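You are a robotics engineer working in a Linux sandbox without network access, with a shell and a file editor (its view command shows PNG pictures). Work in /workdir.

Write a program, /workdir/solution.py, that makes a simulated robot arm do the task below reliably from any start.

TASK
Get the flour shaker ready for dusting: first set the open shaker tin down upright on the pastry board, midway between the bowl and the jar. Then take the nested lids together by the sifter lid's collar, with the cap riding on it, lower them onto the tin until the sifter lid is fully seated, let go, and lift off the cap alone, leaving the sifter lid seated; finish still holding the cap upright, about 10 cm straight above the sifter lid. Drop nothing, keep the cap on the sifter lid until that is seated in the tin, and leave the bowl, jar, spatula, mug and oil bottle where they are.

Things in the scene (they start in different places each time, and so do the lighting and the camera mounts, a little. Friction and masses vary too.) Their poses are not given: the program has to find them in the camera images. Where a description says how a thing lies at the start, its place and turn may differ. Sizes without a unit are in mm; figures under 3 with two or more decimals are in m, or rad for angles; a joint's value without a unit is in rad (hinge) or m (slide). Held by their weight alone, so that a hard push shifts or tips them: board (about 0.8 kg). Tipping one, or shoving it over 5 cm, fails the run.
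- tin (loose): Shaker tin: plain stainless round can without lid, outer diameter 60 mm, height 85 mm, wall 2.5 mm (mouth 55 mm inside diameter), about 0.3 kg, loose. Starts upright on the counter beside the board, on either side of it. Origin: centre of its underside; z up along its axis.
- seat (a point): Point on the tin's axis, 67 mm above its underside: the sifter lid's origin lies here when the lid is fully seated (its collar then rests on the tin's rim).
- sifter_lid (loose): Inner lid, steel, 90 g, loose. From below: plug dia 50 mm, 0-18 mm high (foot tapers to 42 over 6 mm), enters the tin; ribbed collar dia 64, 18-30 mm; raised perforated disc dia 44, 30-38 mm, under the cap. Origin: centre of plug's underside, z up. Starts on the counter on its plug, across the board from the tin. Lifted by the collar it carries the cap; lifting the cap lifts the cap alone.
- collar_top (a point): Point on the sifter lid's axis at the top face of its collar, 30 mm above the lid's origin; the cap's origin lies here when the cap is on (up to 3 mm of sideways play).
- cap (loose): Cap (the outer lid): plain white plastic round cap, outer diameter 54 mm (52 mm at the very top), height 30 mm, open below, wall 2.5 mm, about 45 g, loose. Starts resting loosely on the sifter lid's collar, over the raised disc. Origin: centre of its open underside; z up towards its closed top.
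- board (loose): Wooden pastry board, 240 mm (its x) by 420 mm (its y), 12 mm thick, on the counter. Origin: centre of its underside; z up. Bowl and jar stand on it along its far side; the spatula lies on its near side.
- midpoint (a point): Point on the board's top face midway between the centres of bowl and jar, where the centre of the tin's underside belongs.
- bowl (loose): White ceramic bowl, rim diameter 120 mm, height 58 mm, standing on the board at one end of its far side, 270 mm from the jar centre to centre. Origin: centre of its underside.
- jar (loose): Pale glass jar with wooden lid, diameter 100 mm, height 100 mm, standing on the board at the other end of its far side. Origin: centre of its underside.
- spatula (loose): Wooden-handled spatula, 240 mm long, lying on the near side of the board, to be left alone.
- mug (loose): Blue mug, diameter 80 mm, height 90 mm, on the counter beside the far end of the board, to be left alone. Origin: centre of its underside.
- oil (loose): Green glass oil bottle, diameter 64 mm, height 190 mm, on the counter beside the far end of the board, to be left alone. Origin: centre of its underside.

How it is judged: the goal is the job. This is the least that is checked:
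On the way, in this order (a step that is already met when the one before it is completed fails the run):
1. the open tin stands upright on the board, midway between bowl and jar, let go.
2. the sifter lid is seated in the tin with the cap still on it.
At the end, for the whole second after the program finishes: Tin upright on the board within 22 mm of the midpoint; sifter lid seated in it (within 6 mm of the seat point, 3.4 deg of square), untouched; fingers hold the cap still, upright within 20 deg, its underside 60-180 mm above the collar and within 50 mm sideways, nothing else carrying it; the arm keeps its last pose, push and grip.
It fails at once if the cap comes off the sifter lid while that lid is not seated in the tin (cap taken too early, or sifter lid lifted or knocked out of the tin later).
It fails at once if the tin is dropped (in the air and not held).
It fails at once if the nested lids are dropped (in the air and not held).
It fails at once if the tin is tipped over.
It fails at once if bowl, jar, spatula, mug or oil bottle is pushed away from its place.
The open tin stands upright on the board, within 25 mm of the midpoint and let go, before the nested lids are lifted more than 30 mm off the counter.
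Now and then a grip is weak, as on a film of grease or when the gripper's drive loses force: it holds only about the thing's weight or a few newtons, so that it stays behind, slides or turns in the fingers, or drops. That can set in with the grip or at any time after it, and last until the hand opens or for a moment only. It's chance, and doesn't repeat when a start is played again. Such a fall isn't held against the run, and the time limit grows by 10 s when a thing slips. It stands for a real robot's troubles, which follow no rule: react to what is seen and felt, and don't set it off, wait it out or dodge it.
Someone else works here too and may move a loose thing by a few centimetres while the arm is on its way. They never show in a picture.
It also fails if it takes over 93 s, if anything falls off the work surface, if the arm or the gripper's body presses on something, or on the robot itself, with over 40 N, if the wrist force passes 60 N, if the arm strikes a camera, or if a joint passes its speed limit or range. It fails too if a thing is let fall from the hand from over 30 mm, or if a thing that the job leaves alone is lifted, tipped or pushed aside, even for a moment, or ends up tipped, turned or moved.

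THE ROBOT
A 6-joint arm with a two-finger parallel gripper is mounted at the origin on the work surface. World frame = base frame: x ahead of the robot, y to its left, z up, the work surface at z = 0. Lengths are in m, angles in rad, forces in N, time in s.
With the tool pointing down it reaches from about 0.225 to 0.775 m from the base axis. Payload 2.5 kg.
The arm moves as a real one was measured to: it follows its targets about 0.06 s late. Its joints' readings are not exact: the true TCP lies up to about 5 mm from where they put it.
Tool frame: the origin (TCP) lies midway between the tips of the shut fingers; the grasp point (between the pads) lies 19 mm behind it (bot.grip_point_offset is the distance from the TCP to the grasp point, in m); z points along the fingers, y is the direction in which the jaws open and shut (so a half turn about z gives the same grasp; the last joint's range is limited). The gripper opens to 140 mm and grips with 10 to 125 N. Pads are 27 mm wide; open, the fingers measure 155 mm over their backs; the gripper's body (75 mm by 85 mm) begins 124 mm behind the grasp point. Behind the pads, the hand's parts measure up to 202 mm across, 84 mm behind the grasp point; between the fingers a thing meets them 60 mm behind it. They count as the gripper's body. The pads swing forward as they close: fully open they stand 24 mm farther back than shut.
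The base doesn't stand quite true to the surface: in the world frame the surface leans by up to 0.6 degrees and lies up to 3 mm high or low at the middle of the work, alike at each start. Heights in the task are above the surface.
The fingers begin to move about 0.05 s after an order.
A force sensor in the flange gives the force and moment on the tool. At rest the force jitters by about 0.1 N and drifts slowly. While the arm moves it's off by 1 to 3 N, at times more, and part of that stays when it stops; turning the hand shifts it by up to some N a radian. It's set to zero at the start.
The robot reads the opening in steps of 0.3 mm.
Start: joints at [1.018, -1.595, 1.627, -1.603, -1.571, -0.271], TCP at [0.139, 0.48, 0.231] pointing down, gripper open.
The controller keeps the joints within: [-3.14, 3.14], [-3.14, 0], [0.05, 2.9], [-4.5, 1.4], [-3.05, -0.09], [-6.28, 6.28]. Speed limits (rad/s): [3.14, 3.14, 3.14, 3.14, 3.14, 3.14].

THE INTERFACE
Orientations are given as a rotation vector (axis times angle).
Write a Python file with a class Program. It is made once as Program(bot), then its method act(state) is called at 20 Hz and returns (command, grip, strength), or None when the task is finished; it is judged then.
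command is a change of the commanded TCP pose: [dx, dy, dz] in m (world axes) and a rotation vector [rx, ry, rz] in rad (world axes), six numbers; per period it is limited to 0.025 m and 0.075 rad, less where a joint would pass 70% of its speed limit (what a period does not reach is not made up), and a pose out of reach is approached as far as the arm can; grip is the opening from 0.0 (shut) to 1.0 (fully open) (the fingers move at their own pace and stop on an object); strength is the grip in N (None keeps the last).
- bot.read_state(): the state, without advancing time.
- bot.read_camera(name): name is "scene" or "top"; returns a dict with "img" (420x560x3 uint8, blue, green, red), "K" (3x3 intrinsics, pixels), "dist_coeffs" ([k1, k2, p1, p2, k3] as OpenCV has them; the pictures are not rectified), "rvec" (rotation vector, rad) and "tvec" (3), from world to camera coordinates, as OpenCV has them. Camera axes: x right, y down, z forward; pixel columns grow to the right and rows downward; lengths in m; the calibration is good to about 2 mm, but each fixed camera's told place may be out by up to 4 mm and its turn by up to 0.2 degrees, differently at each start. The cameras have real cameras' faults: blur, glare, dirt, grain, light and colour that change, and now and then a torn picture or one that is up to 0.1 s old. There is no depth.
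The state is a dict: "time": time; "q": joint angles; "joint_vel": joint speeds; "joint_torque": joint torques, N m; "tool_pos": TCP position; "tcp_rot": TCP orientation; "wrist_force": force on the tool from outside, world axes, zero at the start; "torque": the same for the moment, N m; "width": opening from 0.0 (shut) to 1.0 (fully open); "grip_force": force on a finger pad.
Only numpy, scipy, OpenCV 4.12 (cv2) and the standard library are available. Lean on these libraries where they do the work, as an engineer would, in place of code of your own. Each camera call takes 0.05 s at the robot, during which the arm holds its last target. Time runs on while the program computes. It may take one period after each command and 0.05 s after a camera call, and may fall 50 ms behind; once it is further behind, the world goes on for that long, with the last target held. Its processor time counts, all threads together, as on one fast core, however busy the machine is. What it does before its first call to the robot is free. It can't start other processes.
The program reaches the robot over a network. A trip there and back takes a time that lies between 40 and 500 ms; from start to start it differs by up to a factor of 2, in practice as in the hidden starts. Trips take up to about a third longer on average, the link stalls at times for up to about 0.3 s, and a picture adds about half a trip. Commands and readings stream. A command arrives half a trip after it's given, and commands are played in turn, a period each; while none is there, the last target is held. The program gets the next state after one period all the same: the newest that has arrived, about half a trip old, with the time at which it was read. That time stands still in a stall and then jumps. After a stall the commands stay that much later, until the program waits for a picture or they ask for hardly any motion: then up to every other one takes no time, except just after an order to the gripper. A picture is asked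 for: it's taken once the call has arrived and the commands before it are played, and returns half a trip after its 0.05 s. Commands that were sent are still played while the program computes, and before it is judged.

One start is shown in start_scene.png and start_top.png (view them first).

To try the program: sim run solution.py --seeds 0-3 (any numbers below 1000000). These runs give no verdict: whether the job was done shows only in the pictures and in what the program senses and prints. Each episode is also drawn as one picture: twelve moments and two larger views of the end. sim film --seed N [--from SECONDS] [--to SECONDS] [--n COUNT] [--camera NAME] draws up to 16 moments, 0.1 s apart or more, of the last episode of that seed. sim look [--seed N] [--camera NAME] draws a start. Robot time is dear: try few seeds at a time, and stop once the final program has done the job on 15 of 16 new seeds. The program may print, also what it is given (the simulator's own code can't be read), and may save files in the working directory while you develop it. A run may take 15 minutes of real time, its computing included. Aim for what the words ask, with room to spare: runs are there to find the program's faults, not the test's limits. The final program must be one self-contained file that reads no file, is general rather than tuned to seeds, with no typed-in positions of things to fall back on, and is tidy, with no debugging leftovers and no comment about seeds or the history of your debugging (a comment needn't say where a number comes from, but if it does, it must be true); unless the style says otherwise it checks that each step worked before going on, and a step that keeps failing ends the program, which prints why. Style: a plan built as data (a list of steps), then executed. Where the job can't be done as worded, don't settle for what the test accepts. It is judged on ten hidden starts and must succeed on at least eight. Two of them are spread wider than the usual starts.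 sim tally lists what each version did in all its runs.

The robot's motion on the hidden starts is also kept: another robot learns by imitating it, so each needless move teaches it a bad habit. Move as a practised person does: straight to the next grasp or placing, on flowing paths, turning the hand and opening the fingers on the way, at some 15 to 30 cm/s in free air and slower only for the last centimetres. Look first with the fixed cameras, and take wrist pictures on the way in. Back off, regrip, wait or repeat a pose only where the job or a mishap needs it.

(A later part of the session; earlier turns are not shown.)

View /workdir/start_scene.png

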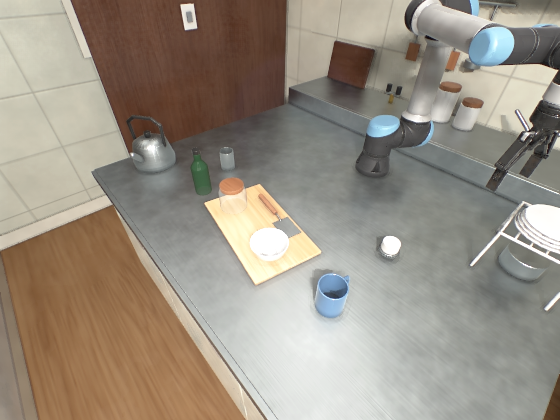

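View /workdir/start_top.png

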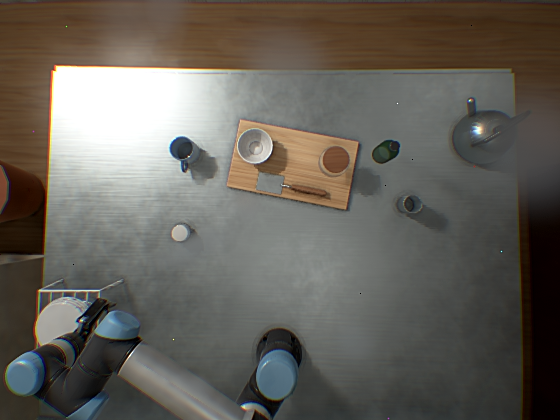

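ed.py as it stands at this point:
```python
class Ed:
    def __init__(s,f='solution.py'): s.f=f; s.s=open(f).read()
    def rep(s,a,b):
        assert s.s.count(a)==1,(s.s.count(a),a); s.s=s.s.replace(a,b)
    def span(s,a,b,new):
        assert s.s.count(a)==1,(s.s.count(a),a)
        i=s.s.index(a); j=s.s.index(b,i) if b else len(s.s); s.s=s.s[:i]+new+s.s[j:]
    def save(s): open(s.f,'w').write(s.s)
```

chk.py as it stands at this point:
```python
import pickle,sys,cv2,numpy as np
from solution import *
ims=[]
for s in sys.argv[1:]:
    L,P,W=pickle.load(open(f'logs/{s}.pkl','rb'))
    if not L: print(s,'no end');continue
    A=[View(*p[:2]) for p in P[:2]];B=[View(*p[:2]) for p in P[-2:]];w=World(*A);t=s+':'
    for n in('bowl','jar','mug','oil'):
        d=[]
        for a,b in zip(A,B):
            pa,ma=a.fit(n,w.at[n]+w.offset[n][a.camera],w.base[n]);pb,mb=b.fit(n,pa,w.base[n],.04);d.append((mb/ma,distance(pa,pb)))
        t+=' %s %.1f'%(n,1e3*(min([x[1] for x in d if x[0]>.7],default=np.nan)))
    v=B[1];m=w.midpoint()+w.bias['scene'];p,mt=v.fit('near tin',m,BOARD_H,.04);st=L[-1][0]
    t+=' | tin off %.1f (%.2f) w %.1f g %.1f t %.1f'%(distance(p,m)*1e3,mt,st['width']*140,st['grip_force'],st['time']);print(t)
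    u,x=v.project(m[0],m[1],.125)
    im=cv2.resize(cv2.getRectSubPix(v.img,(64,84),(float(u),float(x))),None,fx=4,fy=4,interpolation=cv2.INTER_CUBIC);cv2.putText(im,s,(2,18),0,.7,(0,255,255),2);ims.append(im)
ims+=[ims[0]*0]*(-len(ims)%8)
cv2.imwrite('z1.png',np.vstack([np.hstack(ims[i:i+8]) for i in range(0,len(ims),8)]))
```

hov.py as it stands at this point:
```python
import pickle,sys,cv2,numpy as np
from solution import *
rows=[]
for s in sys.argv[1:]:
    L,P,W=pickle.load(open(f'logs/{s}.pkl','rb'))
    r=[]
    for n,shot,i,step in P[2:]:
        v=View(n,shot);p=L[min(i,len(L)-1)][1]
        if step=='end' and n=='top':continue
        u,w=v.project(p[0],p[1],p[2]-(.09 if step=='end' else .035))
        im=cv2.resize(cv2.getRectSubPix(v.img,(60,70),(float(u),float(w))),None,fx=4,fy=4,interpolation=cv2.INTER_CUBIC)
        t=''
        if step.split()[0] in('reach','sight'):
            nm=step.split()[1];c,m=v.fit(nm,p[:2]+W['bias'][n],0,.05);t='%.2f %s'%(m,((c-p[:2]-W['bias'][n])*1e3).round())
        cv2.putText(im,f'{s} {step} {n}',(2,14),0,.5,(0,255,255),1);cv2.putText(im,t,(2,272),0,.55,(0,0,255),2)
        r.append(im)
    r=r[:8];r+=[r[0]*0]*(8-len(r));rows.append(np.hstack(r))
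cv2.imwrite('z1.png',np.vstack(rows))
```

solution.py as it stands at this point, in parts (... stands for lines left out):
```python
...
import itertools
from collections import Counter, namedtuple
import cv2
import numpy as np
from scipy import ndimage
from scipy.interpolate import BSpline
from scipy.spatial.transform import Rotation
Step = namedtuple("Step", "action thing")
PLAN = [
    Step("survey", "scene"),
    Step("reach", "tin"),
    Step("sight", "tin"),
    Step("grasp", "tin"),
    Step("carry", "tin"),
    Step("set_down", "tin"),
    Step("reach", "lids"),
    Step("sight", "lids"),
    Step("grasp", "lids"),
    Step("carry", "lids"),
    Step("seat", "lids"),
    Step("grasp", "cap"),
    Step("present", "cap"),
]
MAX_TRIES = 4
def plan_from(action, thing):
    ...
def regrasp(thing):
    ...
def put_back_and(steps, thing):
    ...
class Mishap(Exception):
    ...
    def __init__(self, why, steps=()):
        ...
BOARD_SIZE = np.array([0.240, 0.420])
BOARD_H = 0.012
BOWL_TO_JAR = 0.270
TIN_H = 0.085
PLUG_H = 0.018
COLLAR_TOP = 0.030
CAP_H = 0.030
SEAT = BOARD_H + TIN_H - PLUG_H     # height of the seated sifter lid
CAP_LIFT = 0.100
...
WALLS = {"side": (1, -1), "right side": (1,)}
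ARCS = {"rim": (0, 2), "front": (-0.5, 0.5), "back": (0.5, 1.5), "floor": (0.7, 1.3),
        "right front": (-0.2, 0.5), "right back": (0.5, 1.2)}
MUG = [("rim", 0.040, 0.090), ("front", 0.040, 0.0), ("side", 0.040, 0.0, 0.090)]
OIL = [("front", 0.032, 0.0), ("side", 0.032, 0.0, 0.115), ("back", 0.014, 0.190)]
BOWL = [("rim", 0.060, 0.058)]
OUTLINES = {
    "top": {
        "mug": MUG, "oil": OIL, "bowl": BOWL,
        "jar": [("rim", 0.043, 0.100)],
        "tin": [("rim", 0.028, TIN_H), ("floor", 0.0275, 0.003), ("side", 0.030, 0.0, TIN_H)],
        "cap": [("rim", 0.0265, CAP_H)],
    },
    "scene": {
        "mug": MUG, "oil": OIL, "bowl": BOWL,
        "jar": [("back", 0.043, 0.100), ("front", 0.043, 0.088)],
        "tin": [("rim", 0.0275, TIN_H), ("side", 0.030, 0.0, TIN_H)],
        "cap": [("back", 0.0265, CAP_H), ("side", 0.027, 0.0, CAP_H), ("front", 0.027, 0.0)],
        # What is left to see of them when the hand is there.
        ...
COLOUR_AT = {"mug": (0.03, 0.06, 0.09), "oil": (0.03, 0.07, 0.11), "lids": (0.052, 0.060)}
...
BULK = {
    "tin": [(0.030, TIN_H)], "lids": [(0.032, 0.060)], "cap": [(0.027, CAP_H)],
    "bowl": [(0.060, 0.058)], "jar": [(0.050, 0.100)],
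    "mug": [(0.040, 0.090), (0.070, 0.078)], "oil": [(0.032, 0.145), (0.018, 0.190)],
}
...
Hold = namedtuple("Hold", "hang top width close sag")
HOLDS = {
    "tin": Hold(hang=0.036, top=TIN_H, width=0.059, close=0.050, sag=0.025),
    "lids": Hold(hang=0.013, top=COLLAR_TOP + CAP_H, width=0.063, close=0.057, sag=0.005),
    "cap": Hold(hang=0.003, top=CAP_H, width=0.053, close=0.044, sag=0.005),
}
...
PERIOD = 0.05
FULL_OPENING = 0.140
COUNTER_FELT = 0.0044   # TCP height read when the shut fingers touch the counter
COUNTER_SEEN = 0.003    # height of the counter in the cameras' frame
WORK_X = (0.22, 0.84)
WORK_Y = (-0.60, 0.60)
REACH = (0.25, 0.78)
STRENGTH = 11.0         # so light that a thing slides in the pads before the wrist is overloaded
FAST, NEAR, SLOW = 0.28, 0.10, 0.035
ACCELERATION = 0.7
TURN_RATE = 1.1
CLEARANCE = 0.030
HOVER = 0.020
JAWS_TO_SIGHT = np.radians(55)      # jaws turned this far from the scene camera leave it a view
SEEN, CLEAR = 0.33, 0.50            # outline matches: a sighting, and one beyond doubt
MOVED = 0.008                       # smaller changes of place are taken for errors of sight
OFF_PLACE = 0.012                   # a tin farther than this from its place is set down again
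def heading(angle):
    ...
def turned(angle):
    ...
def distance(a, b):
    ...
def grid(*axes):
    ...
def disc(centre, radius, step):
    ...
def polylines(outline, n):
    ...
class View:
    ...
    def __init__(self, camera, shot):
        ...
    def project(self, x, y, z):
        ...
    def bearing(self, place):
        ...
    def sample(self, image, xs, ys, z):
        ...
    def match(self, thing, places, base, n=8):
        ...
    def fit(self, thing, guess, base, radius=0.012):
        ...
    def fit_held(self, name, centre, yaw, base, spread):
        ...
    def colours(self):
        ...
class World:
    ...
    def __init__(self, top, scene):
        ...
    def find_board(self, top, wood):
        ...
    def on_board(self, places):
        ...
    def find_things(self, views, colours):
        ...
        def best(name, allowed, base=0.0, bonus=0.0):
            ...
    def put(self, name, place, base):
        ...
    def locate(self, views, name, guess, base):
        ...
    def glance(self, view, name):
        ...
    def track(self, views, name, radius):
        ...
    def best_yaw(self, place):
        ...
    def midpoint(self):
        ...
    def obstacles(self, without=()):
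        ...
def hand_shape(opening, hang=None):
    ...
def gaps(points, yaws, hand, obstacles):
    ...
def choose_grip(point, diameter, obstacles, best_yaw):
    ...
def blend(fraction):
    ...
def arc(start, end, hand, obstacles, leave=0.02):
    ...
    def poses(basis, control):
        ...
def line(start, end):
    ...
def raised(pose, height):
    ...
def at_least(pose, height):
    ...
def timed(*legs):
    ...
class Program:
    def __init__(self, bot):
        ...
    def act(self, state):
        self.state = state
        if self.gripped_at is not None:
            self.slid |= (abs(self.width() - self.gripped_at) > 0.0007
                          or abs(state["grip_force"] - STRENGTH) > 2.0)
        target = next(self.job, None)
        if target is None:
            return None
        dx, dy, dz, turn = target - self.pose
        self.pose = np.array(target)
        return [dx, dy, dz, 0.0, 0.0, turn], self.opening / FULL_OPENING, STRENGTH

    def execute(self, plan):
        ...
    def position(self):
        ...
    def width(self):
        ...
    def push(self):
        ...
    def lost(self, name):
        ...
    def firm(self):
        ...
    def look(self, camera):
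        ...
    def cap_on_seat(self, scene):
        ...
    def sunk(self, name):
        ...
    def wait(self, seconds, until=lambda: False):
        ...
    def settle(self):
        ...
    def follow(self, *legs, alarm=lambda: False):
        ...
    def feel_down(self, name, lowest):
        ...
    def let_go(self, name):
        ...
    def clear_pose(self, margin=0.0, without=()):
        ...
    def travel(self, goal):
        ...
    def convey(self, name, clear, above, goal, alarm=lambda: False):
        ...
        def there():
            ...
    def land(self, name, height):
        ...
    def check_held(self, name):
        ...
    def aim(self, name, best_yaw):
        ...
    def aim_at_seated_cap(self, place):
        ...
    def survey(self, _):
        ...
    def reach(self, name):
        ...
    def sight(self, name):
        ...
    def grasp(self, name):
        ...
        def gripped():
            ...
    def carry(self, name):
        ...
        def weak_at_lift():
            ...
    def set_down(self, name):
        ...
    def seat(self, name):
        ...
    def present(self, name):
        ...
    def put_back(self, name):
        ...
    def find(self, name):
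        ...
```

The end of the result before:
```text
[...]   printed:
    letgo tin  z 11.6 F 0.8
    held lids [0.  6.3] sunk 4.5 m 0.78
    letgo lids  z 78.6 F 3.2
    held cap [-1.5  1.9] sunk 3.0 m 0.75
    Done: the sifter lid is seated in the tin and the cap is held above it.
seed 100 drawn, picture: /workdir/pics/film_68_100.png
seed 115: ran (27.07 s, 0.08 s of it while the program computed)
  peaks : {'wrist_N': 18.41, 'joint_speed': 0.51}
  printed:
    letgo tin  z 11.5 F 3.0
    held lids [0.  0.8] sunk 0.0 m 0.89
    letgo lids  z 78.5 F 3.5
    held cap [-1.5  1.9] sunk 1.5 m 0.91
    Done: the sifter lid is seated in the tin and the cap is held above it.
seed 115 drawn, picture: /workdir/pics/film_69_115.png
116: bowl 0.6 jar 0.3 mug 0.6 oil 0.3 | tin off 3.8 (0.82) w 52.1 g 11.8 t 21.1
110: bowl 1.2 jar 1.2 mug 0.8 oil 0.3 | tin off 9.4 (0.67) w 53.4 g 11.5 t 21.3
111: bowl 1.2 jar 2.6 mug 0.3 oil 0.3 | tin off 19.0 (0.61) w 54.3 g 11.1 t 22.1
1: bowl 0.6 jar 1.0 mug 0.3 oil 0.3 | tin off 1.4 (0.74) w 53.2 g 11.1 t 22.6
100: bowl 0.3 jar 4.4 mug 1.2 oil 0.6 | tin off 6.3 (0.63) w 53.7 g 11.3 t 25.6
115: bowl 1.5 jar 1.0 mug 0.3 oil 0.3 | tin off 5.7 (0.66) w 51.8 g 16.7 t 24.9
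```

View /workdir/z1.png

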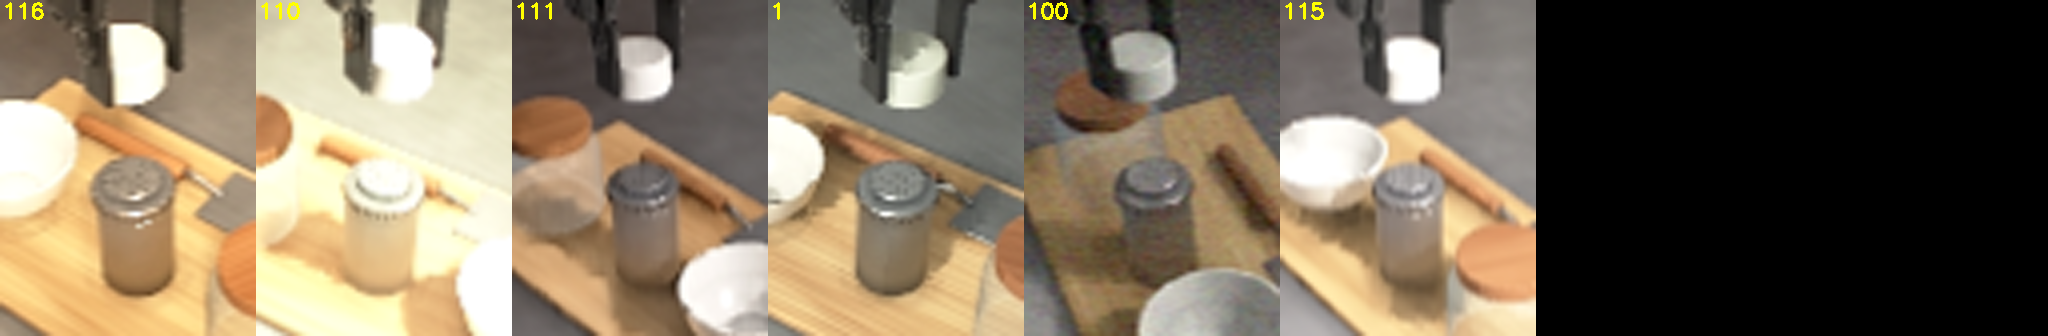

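```bash
cd /workdir; awk '$4=="lids"&&(($3=="carry"&&NR%4==0)||($3=="seat"&&NR%2==0))' logs/116.txt; awk '$4=="cap"&&NR%3==0' logs/115.txt | cut -d' ' -f2-4,10-
```

```text
247 13.48 carry lids cmd 563.0 -391.5 17.1 -18 pos 563.1 -391.6 13.2 o57 w63.0 g11.2 F 0.2 -0.4 2.3 M 0.00 0.04
251 13.68 carry lids cmd 563.0 -391.5 35.9 -18 pos 562.9 -391.3 14.1 o57 w63.0 g11.4 F -0.7 -0.5 -1.8 M 0.00 0.01
255 13.88 carry lids cmd 563.0 -391.5 55.9 -18 pos 562.9 -391.3 29.1 o57 w63.0 g11.4 F -1.2 -0.0 -1.8 M 0.00 0.00
259 14.07 carry lids cmd 563.5 -389.7 85.2 -18 pos 563.0 -391.4 48.4 o57 w63.0 g11.4 F -0.6 0.2 -2.2 M -0.01 0.03
263 14.28 carry lids cmd 568.4 -369.7 129.0 -17 pos 563.0 -390.8 71.7 o57 w63.0 g11.4 F -0.6 -0.0 -3.0 M -0.06 0.03
267 14.47 carry lids cmd 580.2 -321.7 148.2 -16 pos 565.7 -380.4 113.9 o57 w63.0 g11.4 F -2.1 -1.5 -0.9 M -0.23 0.08
271 14.62 carry lids cmd 593.5 -267.4 150.0 -14 pos 572.0 -355.7 138.7 o57 w63.0 g11.4 F 1.5 -1.4 0.2 M -0.13 0.05
275 14.88 carry lids cmd 606.8 -213.0 150.0 -12 pos 584.3 -304.7 149.5 o57 w63.0 g11.4 F -1.1 -6.3 -1.9 M -0.97 0.29
279 15.07 carry lids cmd 620.2 -158.6 150.0 -10 pos 596.4 -255.5 149.8 o57 w63.0 g11.4 F 0.6 -0.5 -0.5 M 0.01 0.03
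283 15.28 carry lids cmd 633.5 -104.2 150.0 -8 pos 610.3 -198.7 149.9 o57 w63.0 g11.4 F 1.8 -0.9 -1.2 M 0.00 0.01
287 15.48 carry lids cmd 646.9 -49.8 150.0 -6 pos 623.6 -144.4 149.9 o57 w63.0 g11.4 F -0.7 -1.1 -0.1 M -0.00 0.01
291 15.68 carry lids cmd 660.1 4.1 148.4 -5 pos 637.0 -90.0 149.9 o57 w63.0 g12.8 F -0.9 -0.7 -0.4 M -0.02 0.02
295 15.88 carry lids cmd 669.5 42.4 140.3 -5 pos 649.8 -37.9 149.7 o57 w63.0 g12.8 F -0.1 1.2 -0.3 M -0.03 0.01
299 16.08 carry lids cmd 671.2 49.5 130.2 -5 pos 663.2 16.6 147.0 o57 w63.0 g12.8 F 1.8 1.7 -1.1 M 0.12 -0.00
303 16.28 carry lids cmd 671.2 49.5 130.0 -5 pos 670.4 46.8 136.6 o57 w63.0 g12.8 F 0.2 2.3 -1.6 M 0.19 -0.04
305 16.38 seat lids cmd 671.2 49.5 129.7 -5 pos 670.9 49.7 131.0 o57 w63.0 g12.8 F 0.8 -0.3 -2.9 M 0.07 0.02
307 16.73 seat lids cmd 671.3 50.0 126.0 -5 pos 671.1 49.5 129.8 o57 w63.0 g12.8 F 0.7 -0.1 -1.2 M -0.02 0.02
309 16.83 seat lids cmd 671.4 51.2 117.8 -5 pos 671.1 49.5 129.8 o57 w63.0 g12.8 F 0.8 0.3 -0.5 M -0.01 0.02
311 16.93 seat lids cmd 671.4 51.8 111.8 -5 pos 671.3 49.7 128.5 o57 w63.0 g12.8 F 1.2 0.2 0.6 M -0.04 0.03
313 17.04 seat lids cmd 671.4 51.8 108.2 -5 pos 671.2 50.5 122.4 o57 w63.0 g12.8 F 0.8 -0.1 -0.2 M -0.03 0.04
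315 17.12 seat lids cmd 671.4 51.8 104.7 -5 pos 671.3 51.3 116.5 o57 w63.0 g12.8 F 0.3 1.4 -0.3 M 0.01 -0.00
317 17.24 seat lids cmd 671.4 51.8 101.2 -5 pos 671.2 51.9 110.2 o57 w63.0 g12.8 F 1.1 0.3 -0.5 M -0.02 0.01
319 17.33 seat lids cmd 671.4 51.8 97.7 -5 pos 671.4 51.9 107.1 o57 w63.0 g12.9 F 1.4 0.4 -0.2 M 0.29 -0.09
321 17.44 seat lids cmd 671.4 51.8 94.6 -5 pos 671.4 51.9 103.4 o57 w63.0 g12.8 F 0.9 0.3 -1.1 M 0.18 -0.08
323 17.54 seat lids cmd 671.4 51.8 93.5 -5 pos 671.4 51.9 99.9 o57 w63.0 g12.8 F 0.8 0.6 -0.3 M 0.23 -0.09
325 17.63 seat lids cmd 671.4 51.8 93.5 -5 pos 671.4 51.9 96.7 o57 w63.0 g12.8 F 1.2 1.4 -1.0 M 0.20 -0.06
327 18.02 seat lids cmd 671.4 51.8 93.5 -5 pos 671.9 51.9 94.8 o87 w63.0 g13.7 F -3.5 2.2 13.0 M 0.31 1.04
329 18.12 seat lids cmd 671.4 51.8 93.5 -5 pos 671.9 51.9 94.8 o87 w63.0 g13.7 F -3.4 2.2 12.9 M 0.31 1.05
21.74 grasp cap pos 531.2 -97.0 90.6 o87 w75.1 g0.0 F 0.8 -0.7 -0.1 M 0.00 0.02
21.90 grasp cap pos 531.1 -97.0 90.2 o87 w86.9 g0.0 F 0.6 -0.4 0.2 M -0.03 0.00
22.05 grasp cap pos 531.1 -97.0 90.3 o87 w86.9 g0.0 F 0.6 -0.6 0.0 M -0.02 0.01
22.20 grasp cap pos 530.9 -96.9 95.2 o87 w86.9 g0.0 F 0.4 0.3 -0.9 M -0.03 0.01
22.34 grasp cap pos 531.2 -97.0 107.5 o71 w87.1 g0.0 F 0.9 -1.1 0.0 M -0.05 -0.02
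22.50 grasp cap pos 531.2 -97.0 112.1 o55 w87.1 g0.0 F 1.3 -0.3 0.5 M -0.02 0.00
22.65 grasp cap pos 531.1 -97.0 112.0 o44 w74.0 g0.0 F 1.0 -0.7 -0.1 M -0.02 -0.02
22.79 grasp cap pos 531.1 -97.0 112.0 o44 w59.5 g0.0 F 0.9 -0.4 -0.1 M -0.02 -0.01
22.93 present cap pos 531.2 -97.0 112.1 o44 w52.9 g11.2 F 1.1 -0.5 1.6 M -0.03 0.05
23.10 present cap pos 531.2 -97.0 112.1 o44 w51.8 g16.8 F 1.2 -0.7 1.5 M -0.04 0.02
23.25 present cap pos 530.9 -96.9 113.9 o44 w51.8 g16.7 F 0.6 -1.0 -1.4 M -0.04 -0.00
23.39 present cap pos 531.0 -96.9 121.4 o44 w51.8 g16.7 F 0.2 -0.6 -1.3 M -0.05 -0.02
23.55 present cap pos 531.1 -97.0 131.0 o44 w51.8 g16.7 F -0.7 -0.1 0.0 M -0.01 0.01
23.70 present cap pos 531.0 -96.9 140.7 o44 w51.8 g16.7 F 0.1 0.6 -1.1 M -0.02 0.00
23.84 present cap pos 530.9 -96.9 158.0 o44 w51.8 g16.7 F -0.3 -1.4 -1.2 M -0.04 -0.01
23.99 present cap pos 531.1 -97.0 186.0 o44 w51.8 g16.7 F 0.6 -2.1 1.2 M -0.03 -0.00
24.14 present cap pos 531.3 -97.1 206.3 o44 w51.8 g16.7 F 1.4 -0.6 1.3 M -0.04 0.01
24.69 present cap pos 531.1 -97.0 212.0 o44 w51.8 g16.7 F 1.0 -0.8 -0.4 M -0.02 -0.01
24.84 present cap pos 531.1 -97.0 211.9 o44 w51.8 g16.7 F 0.9 -0.4 -0.3 M -0.03 0.00
```

```bash
cd /workdir; python3 - <<'E'
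from ed import Ed
e=Ed()
e.rep('''                          or abs(state["grip_force"] - STRENGTH) > 2.0)''','''                          or abs(state["grip_force"] - STRENGTH) > 1.5)''')
e.save()
e=Ed('chk.py')
e.rep("p,mt=v.fit('near tin',m,BOARD_H,.04)","p,mt=View(*[q for q in P if q[3]=='seat lids'][-1][:2]).fit('near tin',m,BOARD_H,.04)")
e.save()
E
cat > inj.py <<'E'
_Dev = Program
class Program(_Dev):
    done = set(); fake = None
    def act(s, st):
        z = st['tool_pos'][2] - COUNTER_FELT
        for key, step, n, z0, z1 in (('B', 'carry lids', 'lids', 0, .031), ('C', 'present cap', 'cap', 0, .14), ('D', 'present cap', 'cap', .17, .175), ('G', 'carry tin', 'tin', .125, .126)):
            if key in INJ and key not in s.done and s.stepname == step and z > z0 and not s.fake:
                s.fake = [n, z1, 0]; s.done.add(key); print('INJECT', key)
        if s.fake:
            s.fake[2] += 1
            if z > s.fake[1] and s.fake[2] > 3 and not (len(s.fake) > 3): s.fake.append(s.fake[2])
            if len(s.fake) > 3 and s.fake[2] > s.fake[3] + 1: st = dict(st, width=HOLDS[s.fake[0]].close / .14, grip_force=0.); s.fake = None if s.fake[2] > s.fake[3] + 8 else s.fake
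            else: st = dict(st, width=s.gripped_at / .14, grip_force=11.)
        if 'E' in INJ and s.stepname == 'carry tin' and z > .1: s.slid = True
        r = super().act(st)
        if r and s.fake and len(s.fake) == 3: r = (r[0], (HOLDS[s.fake[0]].width + .005) / .14, r[2])
        return r
    def aim(s, name, y):
        super().aim(name, y)
        if 'E' in INJ and name == 'tin': s.goal[2] += .022; print('INJECT E')
_fh2 = View.fit_held
def _fh3(v, name, c, yaw, base, spread):
    r = _fh2(v, name, c, yaw, base, spread)
    if 'A' in INJ and name == 'lids' and 'A' not in Program.done:
        Program.done.add('A'); print('INJECT A'); return r[0] + turned(yaw)[:, 1] * .011, r[1], r[2]
    return r
View.fit_held = _fh3
_f = View.fit
def _f2(v, name, *a):
    r = _f(v, name, *a)
    if 'F' in INJ and name == 'near tin' and len([k for k in Program.done if k[0] == 'F']) < 3:
        Program.done.add('F%d' % len(Program.done)); return r[0] + .02, r[1]
    return r
View.fit = _f2
E
cat > goi.sh <<'E'
(cat solution.py devtail.py; echo "INJ='$1'"; cat inj.py) > devi.py
rm -f logs/last.*; sim run devi.py --seeds $2 | grep -v '^1 run' | sed 's/(forces smoothed.*limit)//'; mv logs/last.pkl logs/i$2.pkl; mv logs/last.txt logs/i$2.txt
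E
bash goi.sh EBC 7; bash goi.sh AD 8; bash goi.sh F 116; python3 chk.py i7 i8 i116
```

View /workdir/z1.png

```text
seed 7: ran (33.69 s, 0.07 s of it while the program computed)
  peaks : {'wrist_N': 16.24, 'joint_speed': 0.35}
  printed:
    INJECT E
    held tin [-1.5  3.1] sunk 21.0 m 0.55
    letgo tin slid z 33.6 F 2.1
    INJECT B
    16.2 s, carry lids: the lids slipped out of the fingers
    letgo lids slid z 79.9 F 0.7
    track lids True [-1.8 -3. ] [0.67, 0.9]
    held lids [ 0.7 -2.3] sunk 0.0 m 0.81
    letgo lids slid z 88.5 F 17.0
    INJECT C
    26.4 s, present cap: the cap slipped out of the fingers
    letgo cap slid z 205.2 F 2.1
    held cap [-1.5 -3.1] sunk 0.0 m 0.71
    Done: the sifter lid is seated in the tin and the cap is held above it.
seed 7 drawn, picture: /workdir/pics/film_70_7.png
seed 8: ran (41.4 s, 0.08 s of it while the program computed)
  peaks : {'wrist_N': 20.9, 'joint_speed': 0.3}; upsets: ['tin was moved 16 mm at 2.2 s']
  printed:
    track tin True [10.4 13.1] [0.43, 0.66]
    track lids True [-1.4 -3.9] [0.83, 0.71]
    letgo tin  z 11.5 F 3.2
    track lids True [2.  4.1] [0.82, 0.81]
    held lids [-0.   4.7] sunk 0.0 m 0.70
    INJECT A
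    17.5 s, seat lids: the sifter lid did not go in
    held lids [-1.5  1.9] sunk 9.0 m 0.75
    letgo lids slid z 3.1 F 5.6
    letgo lids slid z 2.3 F 1.6
    track lids True [ 2.1 -7.3] [0.75, 0.86]
    held lids [ 0.  -1.6] sunk 0.0 m 0.69
    letgo lids  z 78.5 F 3.2
    INJECT D
    35.1 s, present cap: the cap slipped out of the fingers
    letgo cap slid z 208.7 F -0.6
    held cap [-0.   1.2] sunk 3.0 m 0.81
    Done: the sifter lid is seated in the tin and the cap is held above it.
seed 8 drawn, picture: /workdir/pics/film_71_8.png
seed 116: ran (44.97 s, 0.08 s of it while the program computed)
  peaks : {'wrist_N': 12.83, 'joint_speed': 0.32}
  printed:
    letgo tin  z 11.7 F 3.9
    16.3 s, seat lids: the tin is not under the lids
    held lids [0. 0.] sunk 3.0 m 0.92
    letgo lids slid z 2.9 F 3.8
    letgo tin  z 12.3 F 3.6
    held lids [-0.7 -6.2] sunk 0.0 m 0.81
    letgo lids  z 78.6 F 2.1
    held cap [-1.5 -0.6] sunk 0.0 m 0.75
    Done: the sifter lid is seated in the tin and the cap is held above it.
seed 116 drawn, picture: /workdir/pics/film_72_116.png
i7: bowl 1.5 jar 0.3 mug 0.3 oil 0.3 | tin off 7.2 (0.62) w 53.7 g 10.9 t 31.5
i8: bowl 2.2 jar 0.6 mug 0.6 oil 0.3 | tin off 1.0 (0.59) w 54.3 g 11.1 t 39.4
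i116: bowl 0.6 jar 0.8 mug 0.3 oil 0.3 | tin off 4.9 (0.89) w 52.1 g 12.2 t 43.0
```

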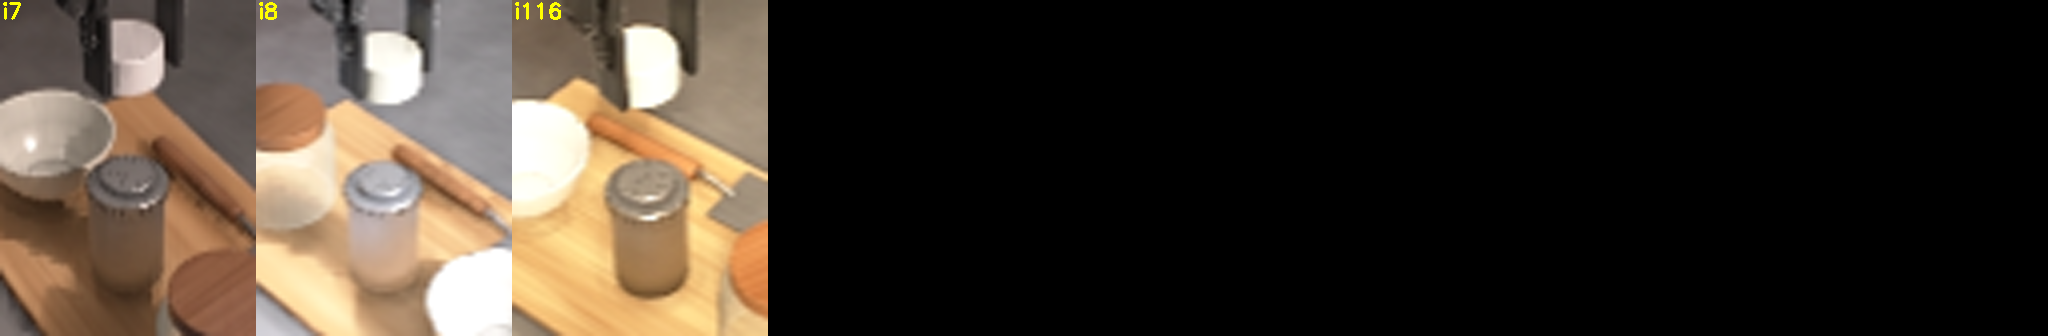

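```bash
cd /workdir; awk '$2>19&&$4=="lids"&&(($3=="carry"&&NR%6==0)||($3=="seat"&&NR%2==0))' logs/i7.txt; awk '$3=="seat"&&$2<18&&NR%2==0' logs/i8.txt; sim film --seed 8 --from 16 --to 25 --n 12; python3 hov.py i7 i8
```

View /workdir/z1.png

```text
329 19.42 carry lids cmd 395.1 -268.0 25.9 -4 pos 395.2 -268.1 13.1 o57 w63.3 g10.9 F -0.3 0.8 2.0 M 0.09 0.11
335 19.73 carry lids cmd 395.1 -268.0 55.9 -4 pos 394.9 -267.8 21.2 o57 w63.0 g11.3 F 1.0 0.9 -2.2 M 0.01 0.02
341 20.02 carry lids cmd 403.2 -254.7 105.3 -4 pos 395.0 -268.0 49.3 o57 w63.0 g11.3 F -0.1 -0.2 -1.2 M -0.00 0.04
347 20.32 carry lids cmd 442.0 -191.4 139.5 -5 pos 399.2 -261.0 93.5 o57 w63.0 g11.3 F -2.1 -1.3 -1.0 M -0.21 0.16
353 20.62 carry lids cmd 485.5 -120.2 148.3 -6 pos 432.9 -206.5 135.5 o57 w63.0 g11.3 F -0.2 -2.0 -1.6 M -0.02 0.04
359 20.93 carry lids cmd 529.3 -48.5 148.2 -7 pos 477.4 -133.6 147.5 o57 w63.0 g11.3 F -1.1 -0.4 -0.3 M -0.01 0.03
365 21.23 carry lids cmd 570.5 18.9 142.2 -8 pos 522.3 -60.0 148.6 o57 w63.0 g11.3 F -0.5 0.6 -0.9 M -0.02 0.03
371 21.52 carry lids cmd 584.0 41.0 130.2 -8 pos 562.8 6.3 144.1 o57 w63.0 g11.3 F -0.4 1.1 -0.5 M 0.14 -0.04
377 21.82 seat lids cmd 584.0 41.0 129.7 -8 pos 583.6 40.8 131.3 o57 w63.0 g11.3 F 0.7 0.4 -1.0 M 0.10 -0.05
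379 22.37 seat lids cmd 583.9 41.5 126.0 -8 pos 583.9 41.0 129.9 o57 w63.0 g11.3 F 0.2 -0.0 -1.3 M -0.01 -0.00
381 22.47 seat lids cmd 583.8 42.7 117.8 -8 pos 583.9 41.0 129.9 o57 w63.0 g11.3 F 0.1 0.5 -1.4 M -0.02 0.02
383 22.56 seat lids cmd 583.7 43.4 111.8 -8 pos 583.9 41.0 129.8 o57 w63.0 g11.3 F 0.3 0.3 -1.1 M -0.01 0.01
385 22.67 seat lids cmd 583.7 43.4 108.2 -8 pos 584.0 41.3 127.4 o57 w63.0 g11.3 F 0.3 0.4 -0.6 M 0.00 0.03
387 22.77 seat lids cmd 583.7 43.4 104.7 -8 pos 583.8 42.4 119.8 o57 w63.0 g11.3 F 0.7 1.0 -1.4 M -0.01 0.01
389 22.87 seat lids cmd 583.7 43.4 101.2 -8 pos 583.5 43.3 113.2 o57 w63.0 g11.3 F 0.0 1.5 -0.8 M 0.02 -0.01
391 22.97 seat lids cmd 583.7 43.4 97.7 -8 pos 583.5 43.4 109.1 o57 w63.0 g11.5 F -1.1 -0.3 1.4 M 0.06 0.06
393 23.06 seat lids cmd 583.7 43.4 94.6 -8 pos 583.9 43.5 106.4 o57 w63.0 g11.7 F -0.7 1.5 4.0 M 0.27 -0.04
395 23.17 seat lids cmd 583.7 43.4 93.5 -8 pos 583.9 43.5 102.6 o57 w63.0 g11.7 F 0.0 1.6 3.1 M 0.23 -0.04
397 23.68 seat lids cmd 583.7 43.4 93.5 -8 pos 583.8 43.3 93.7 o87 w63.0 g11.7 F -1.5 -0.2 1.4 M -0.19 0.19
399 23.77 seat lids cmd 583.7 43.4 93.5 -8 pos 583.8 43.3 93.7 o87 w63.0 g11.7 F -1.3 -0.4 1.8 M -0.19 0.18
401 23.86 seat lids cmd 583.7 43.4 93.5 -8 pos 583.8 43.3 93.7 o87 w63.0 g11.7 F -1.4 -0.0 1.4 M -0.18 0.18
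287 16.33 seat lids cmd 574.4 16.7 129.8 -7 pos 574.1 17.0 131.4 o57 w63.0 g11.4 F 1.9 0.8 -2.2 M 0.02 -0.02
289 16.73 seat lids cmd 574.1 14.2 127.0 -7 pos 574.4 16.9 129.8 o57 w63.0 g11.4 F 0.8 0.8 -1.2 M -0.02 0.02
291 16.82 seat lids cmd 573.4 8.3 120.6 -7 pos 574.4 16.9 129.8 o57 w63.0 g11.4 F 0.9 0.9 -1.4 M -0.00 0.01
293 16.93 seat lids cmd 572.7 2.8 114.7 -7 pos 574.3 15.9 128.8 o57 w63.0 g11.4 F 1.2 1.9 -0.2 M 0.07 -0.00
295 17.02 seat lids cmd 572.6 1.3 111.0 -7 pos 573.9 12.4 125.0 o57 w63.0 g11.4 F 1.2 0.5 -0.5 M 0.02 0.01
297 17.12 seat lids cmd 572.6 1.3 107.5 -7 pos 573.2 6.7 118.7 o57 w63.0 g11.4 F 1.5 1.7 -1.2 M -0.08 0.01
299 17.23 seat lids cmd 572.6 1.3 104.0 -7 pos 572.4 1.9 113.1 o57 w63.0 g11.4 F 0.0 -0.7 -0.9 M -0.17 0.03
301 17.33 seat lids cmd 572.6 1.3 100.5 -7 pos 572.5 1.3 109.6 o57 w63.0 g11.4 F 1.3 0.4 -0.8 M -0.04 -0.00
303 17.43 seat lids cmd 572.6 1.3 99.0 -7 pos 573.2 1.4 107.5 o57 w63.0 g12.5 F -0.1 2.2 15.6 M 0.71 0.65
picture: /workdir/pics/part_0_8.png
```

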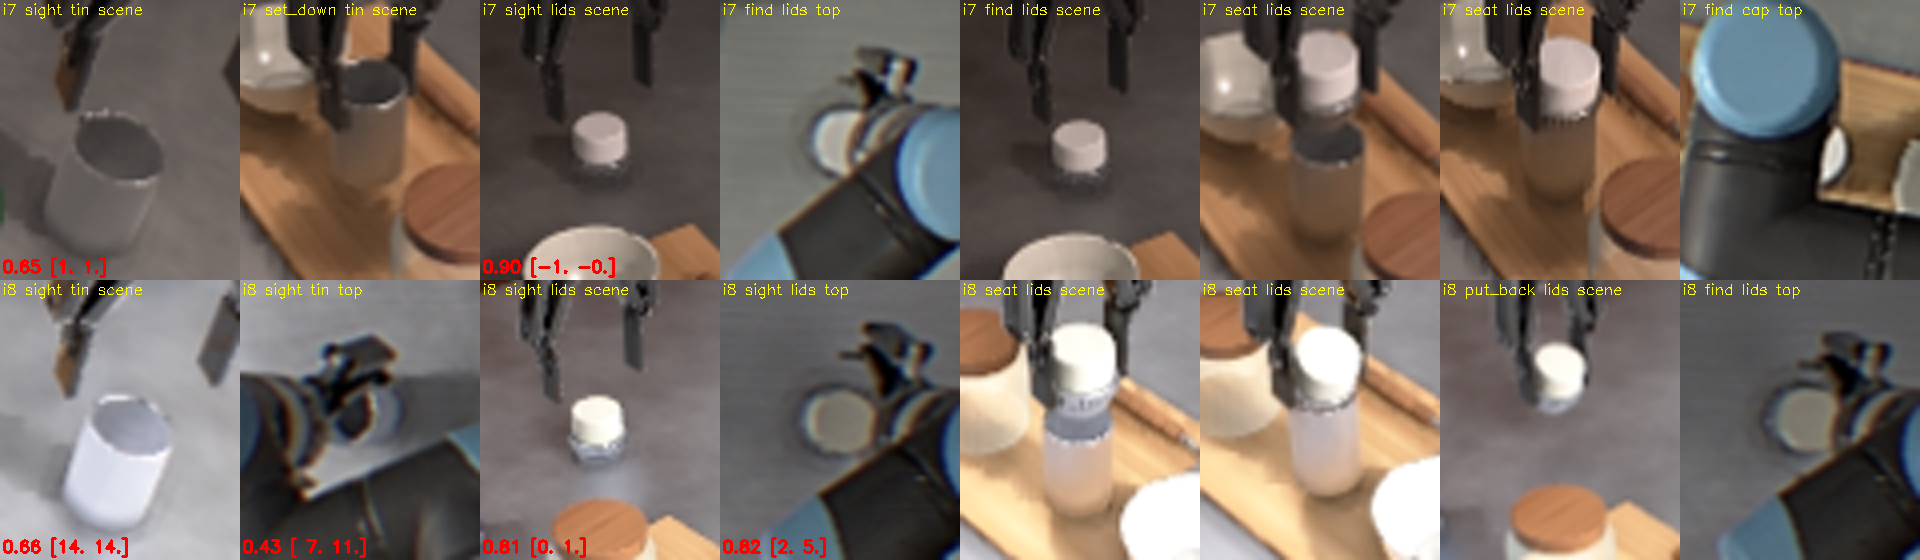

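```bash
cd /workdir; cat > t9.py <<'E'
import pickle,glob,sys,numpy as np
from solution import *
np.set_printoptions(precision=1,suppress=True,linewidth=200)
ims=[]
def draw(im,v,o,c,z0,u0,v0,h,k,col):
    e=heading(v.bearing(c))
    for a,b,z in polylines(o,10):
        for u,w in zip(*v.project(c[0]+e[0]*a-e[1]*b,c[1]+e[1]*a+e[0]*b,z+z0)):
            cv2.circle(im,(int((u-u0+h+.5)*k),int((w-v0+h+.5)*k)),1,col,-1)
O=OUTLINES['scene'];O['body']=[("side",.03,0.01,.075),("front",.03,0)]
for s in sys.argv[1:]:
    L,P,W=pickle.load(open(f'logs/{s}.pkl','rb'))
    q=[p for p in P if p[3]=='seat lids' and L[p[2]-1][1][2]>.12][-1]
    n,shot,i,_=q;v=View(n,shot);p=L[i-1][1];ex=p[:2]+W['bias']['scene'];R=turned(p[3])
    t,m=v.fit('near tin',ex,BOARD_H,.05);off,sunk,lm=v.fit_held('lids',t,p[3],p[2]-.013,(.0013,.005,.0017))
    b0,_=v.fit('body',t,BOARD_H,.006);b1,_=View(*P[-1][:2]).fit('body',b0,BOARD_H,.012)
    seg=[l for l in L[i:] if l[3]=='seat lids' and l[0]['tool_pos'][2]>.0995+sunk]
    f=np.array([l[0]['wrist_force'] for l in seg]);M=np.array([l[0]['torque'] for l in seg])
    S=turned(v.bearing(t))
    print(s,'tin',(t-ex)@R*1e3,'%.2f'%m,'lid-tin',off@R*1e3,sunk*1e3,'%.2f'%lm,'tin moved(depth,lat)',(b1-b0)@S*1e3,'Fz %.1f'%(f[:,2].max()-f[:4,2].mean()),'side force',np.array([-1,1])*(M[-2:].mean(0)-M[2:6].mean(0))[1::-1]/.25@R)
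    u0,v0=[int(a) for a in v.project(ex[0],ex[1],.1)];h=28;k=7
    im=cv2.resize(cv2.getRectSubPix(v.img,(2*h+1,2*h+1),(u0,v0)),None,fx=k,fy=k,interpolation=cv2.INTER_CUBIC);im=cv2.normalize(im,None,0,255,32)
    draw(im,v,O['near tin'],t,BOARD_H,u0,v0,h,k,(0,0,255));draw(im,v,O['near cap'],t+off,p[2]+.017-sunk,u0,v0,h,k,(255,0,0));cv2.putText(im,s,(2,16),0,.6,(0,255,255),2);ims.append(im)
ims+=[ims[0]*0]*(-len(ims)%5)
cv2.imwrite('z1.png',np.vstack([np.hstack(ims[i:i+5]) for i in range(0,len(ims),5)]))
E
python3 t9.py i7 i8 i116 116 110 111 1 100 115
```

View /workdir/z1.png

```text
i7 tin [-3.3  1.4] 0.73 lid-tin [ 0.7 -2.3] 0.0 0.81 tin moved(depth,lat) [-4.1 -4.1] Fz 18.9 side force [-0.4  3. ]
i8 tin [-0.1 -1. ] 0.59 lid-tin [ 0.  -1.6] 0.0 0.69 tin moved(depth,lat) [-6.5 -0.4] Fz 2.0 side force [0.4 1.3]
i116 tin [-2.7  4.2] 0.89 lid-tin [-0.7 -6.2] 0.0 0.81 tin moved(depth,lat) [ 0.8 -0.1] Fz 1.2 side force [0.  0.1]
116 tin [-2.2  3.7] 0.85 lid-tin [-0.  -2.3] 0.0 0.83 tin moved(depth,lat) [-0.  -0.3] Fz 2.4 side force [0.3 0.9]
110 tin [-2.4 -1.3] 0.62 lid-tin [0.  6.2] 0.0 0.71 tin moved(depth,lat) [-13.2   0.3] Fz 1.8 side force [-0.1  0. ]
111 tin [-2.   2.2] 0.59 lid-tin [0. 0.] 0.0 0.87 tin moved(depth,lat) [ 0.2 -0.6] Fz 2.7 side force [0.5 1.1]
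1 tin [0.8 3. ] 0.77 lid-tin [0.  0.8] 0.0 0.63 tin moved(depth,lat) [1.  0.8] Fz 1.4 side force [ 0.2 -0.7]
100 tin [-2.  -3.5] 0.66 lid-tin [0.  6.3] 4.500000000000001 0.78 tin moved(depth,lat) [3.1 0.4] Fz 1.8 side force [-0.   0.1]
115 tin [0.1 1.5] 0.73 lid-tin [0.  0.8] 0.0 0.89 tin moved(depth,lat) [ 4.5 -0.4] Fz 1.1 side force [-0.1  0.1]
```

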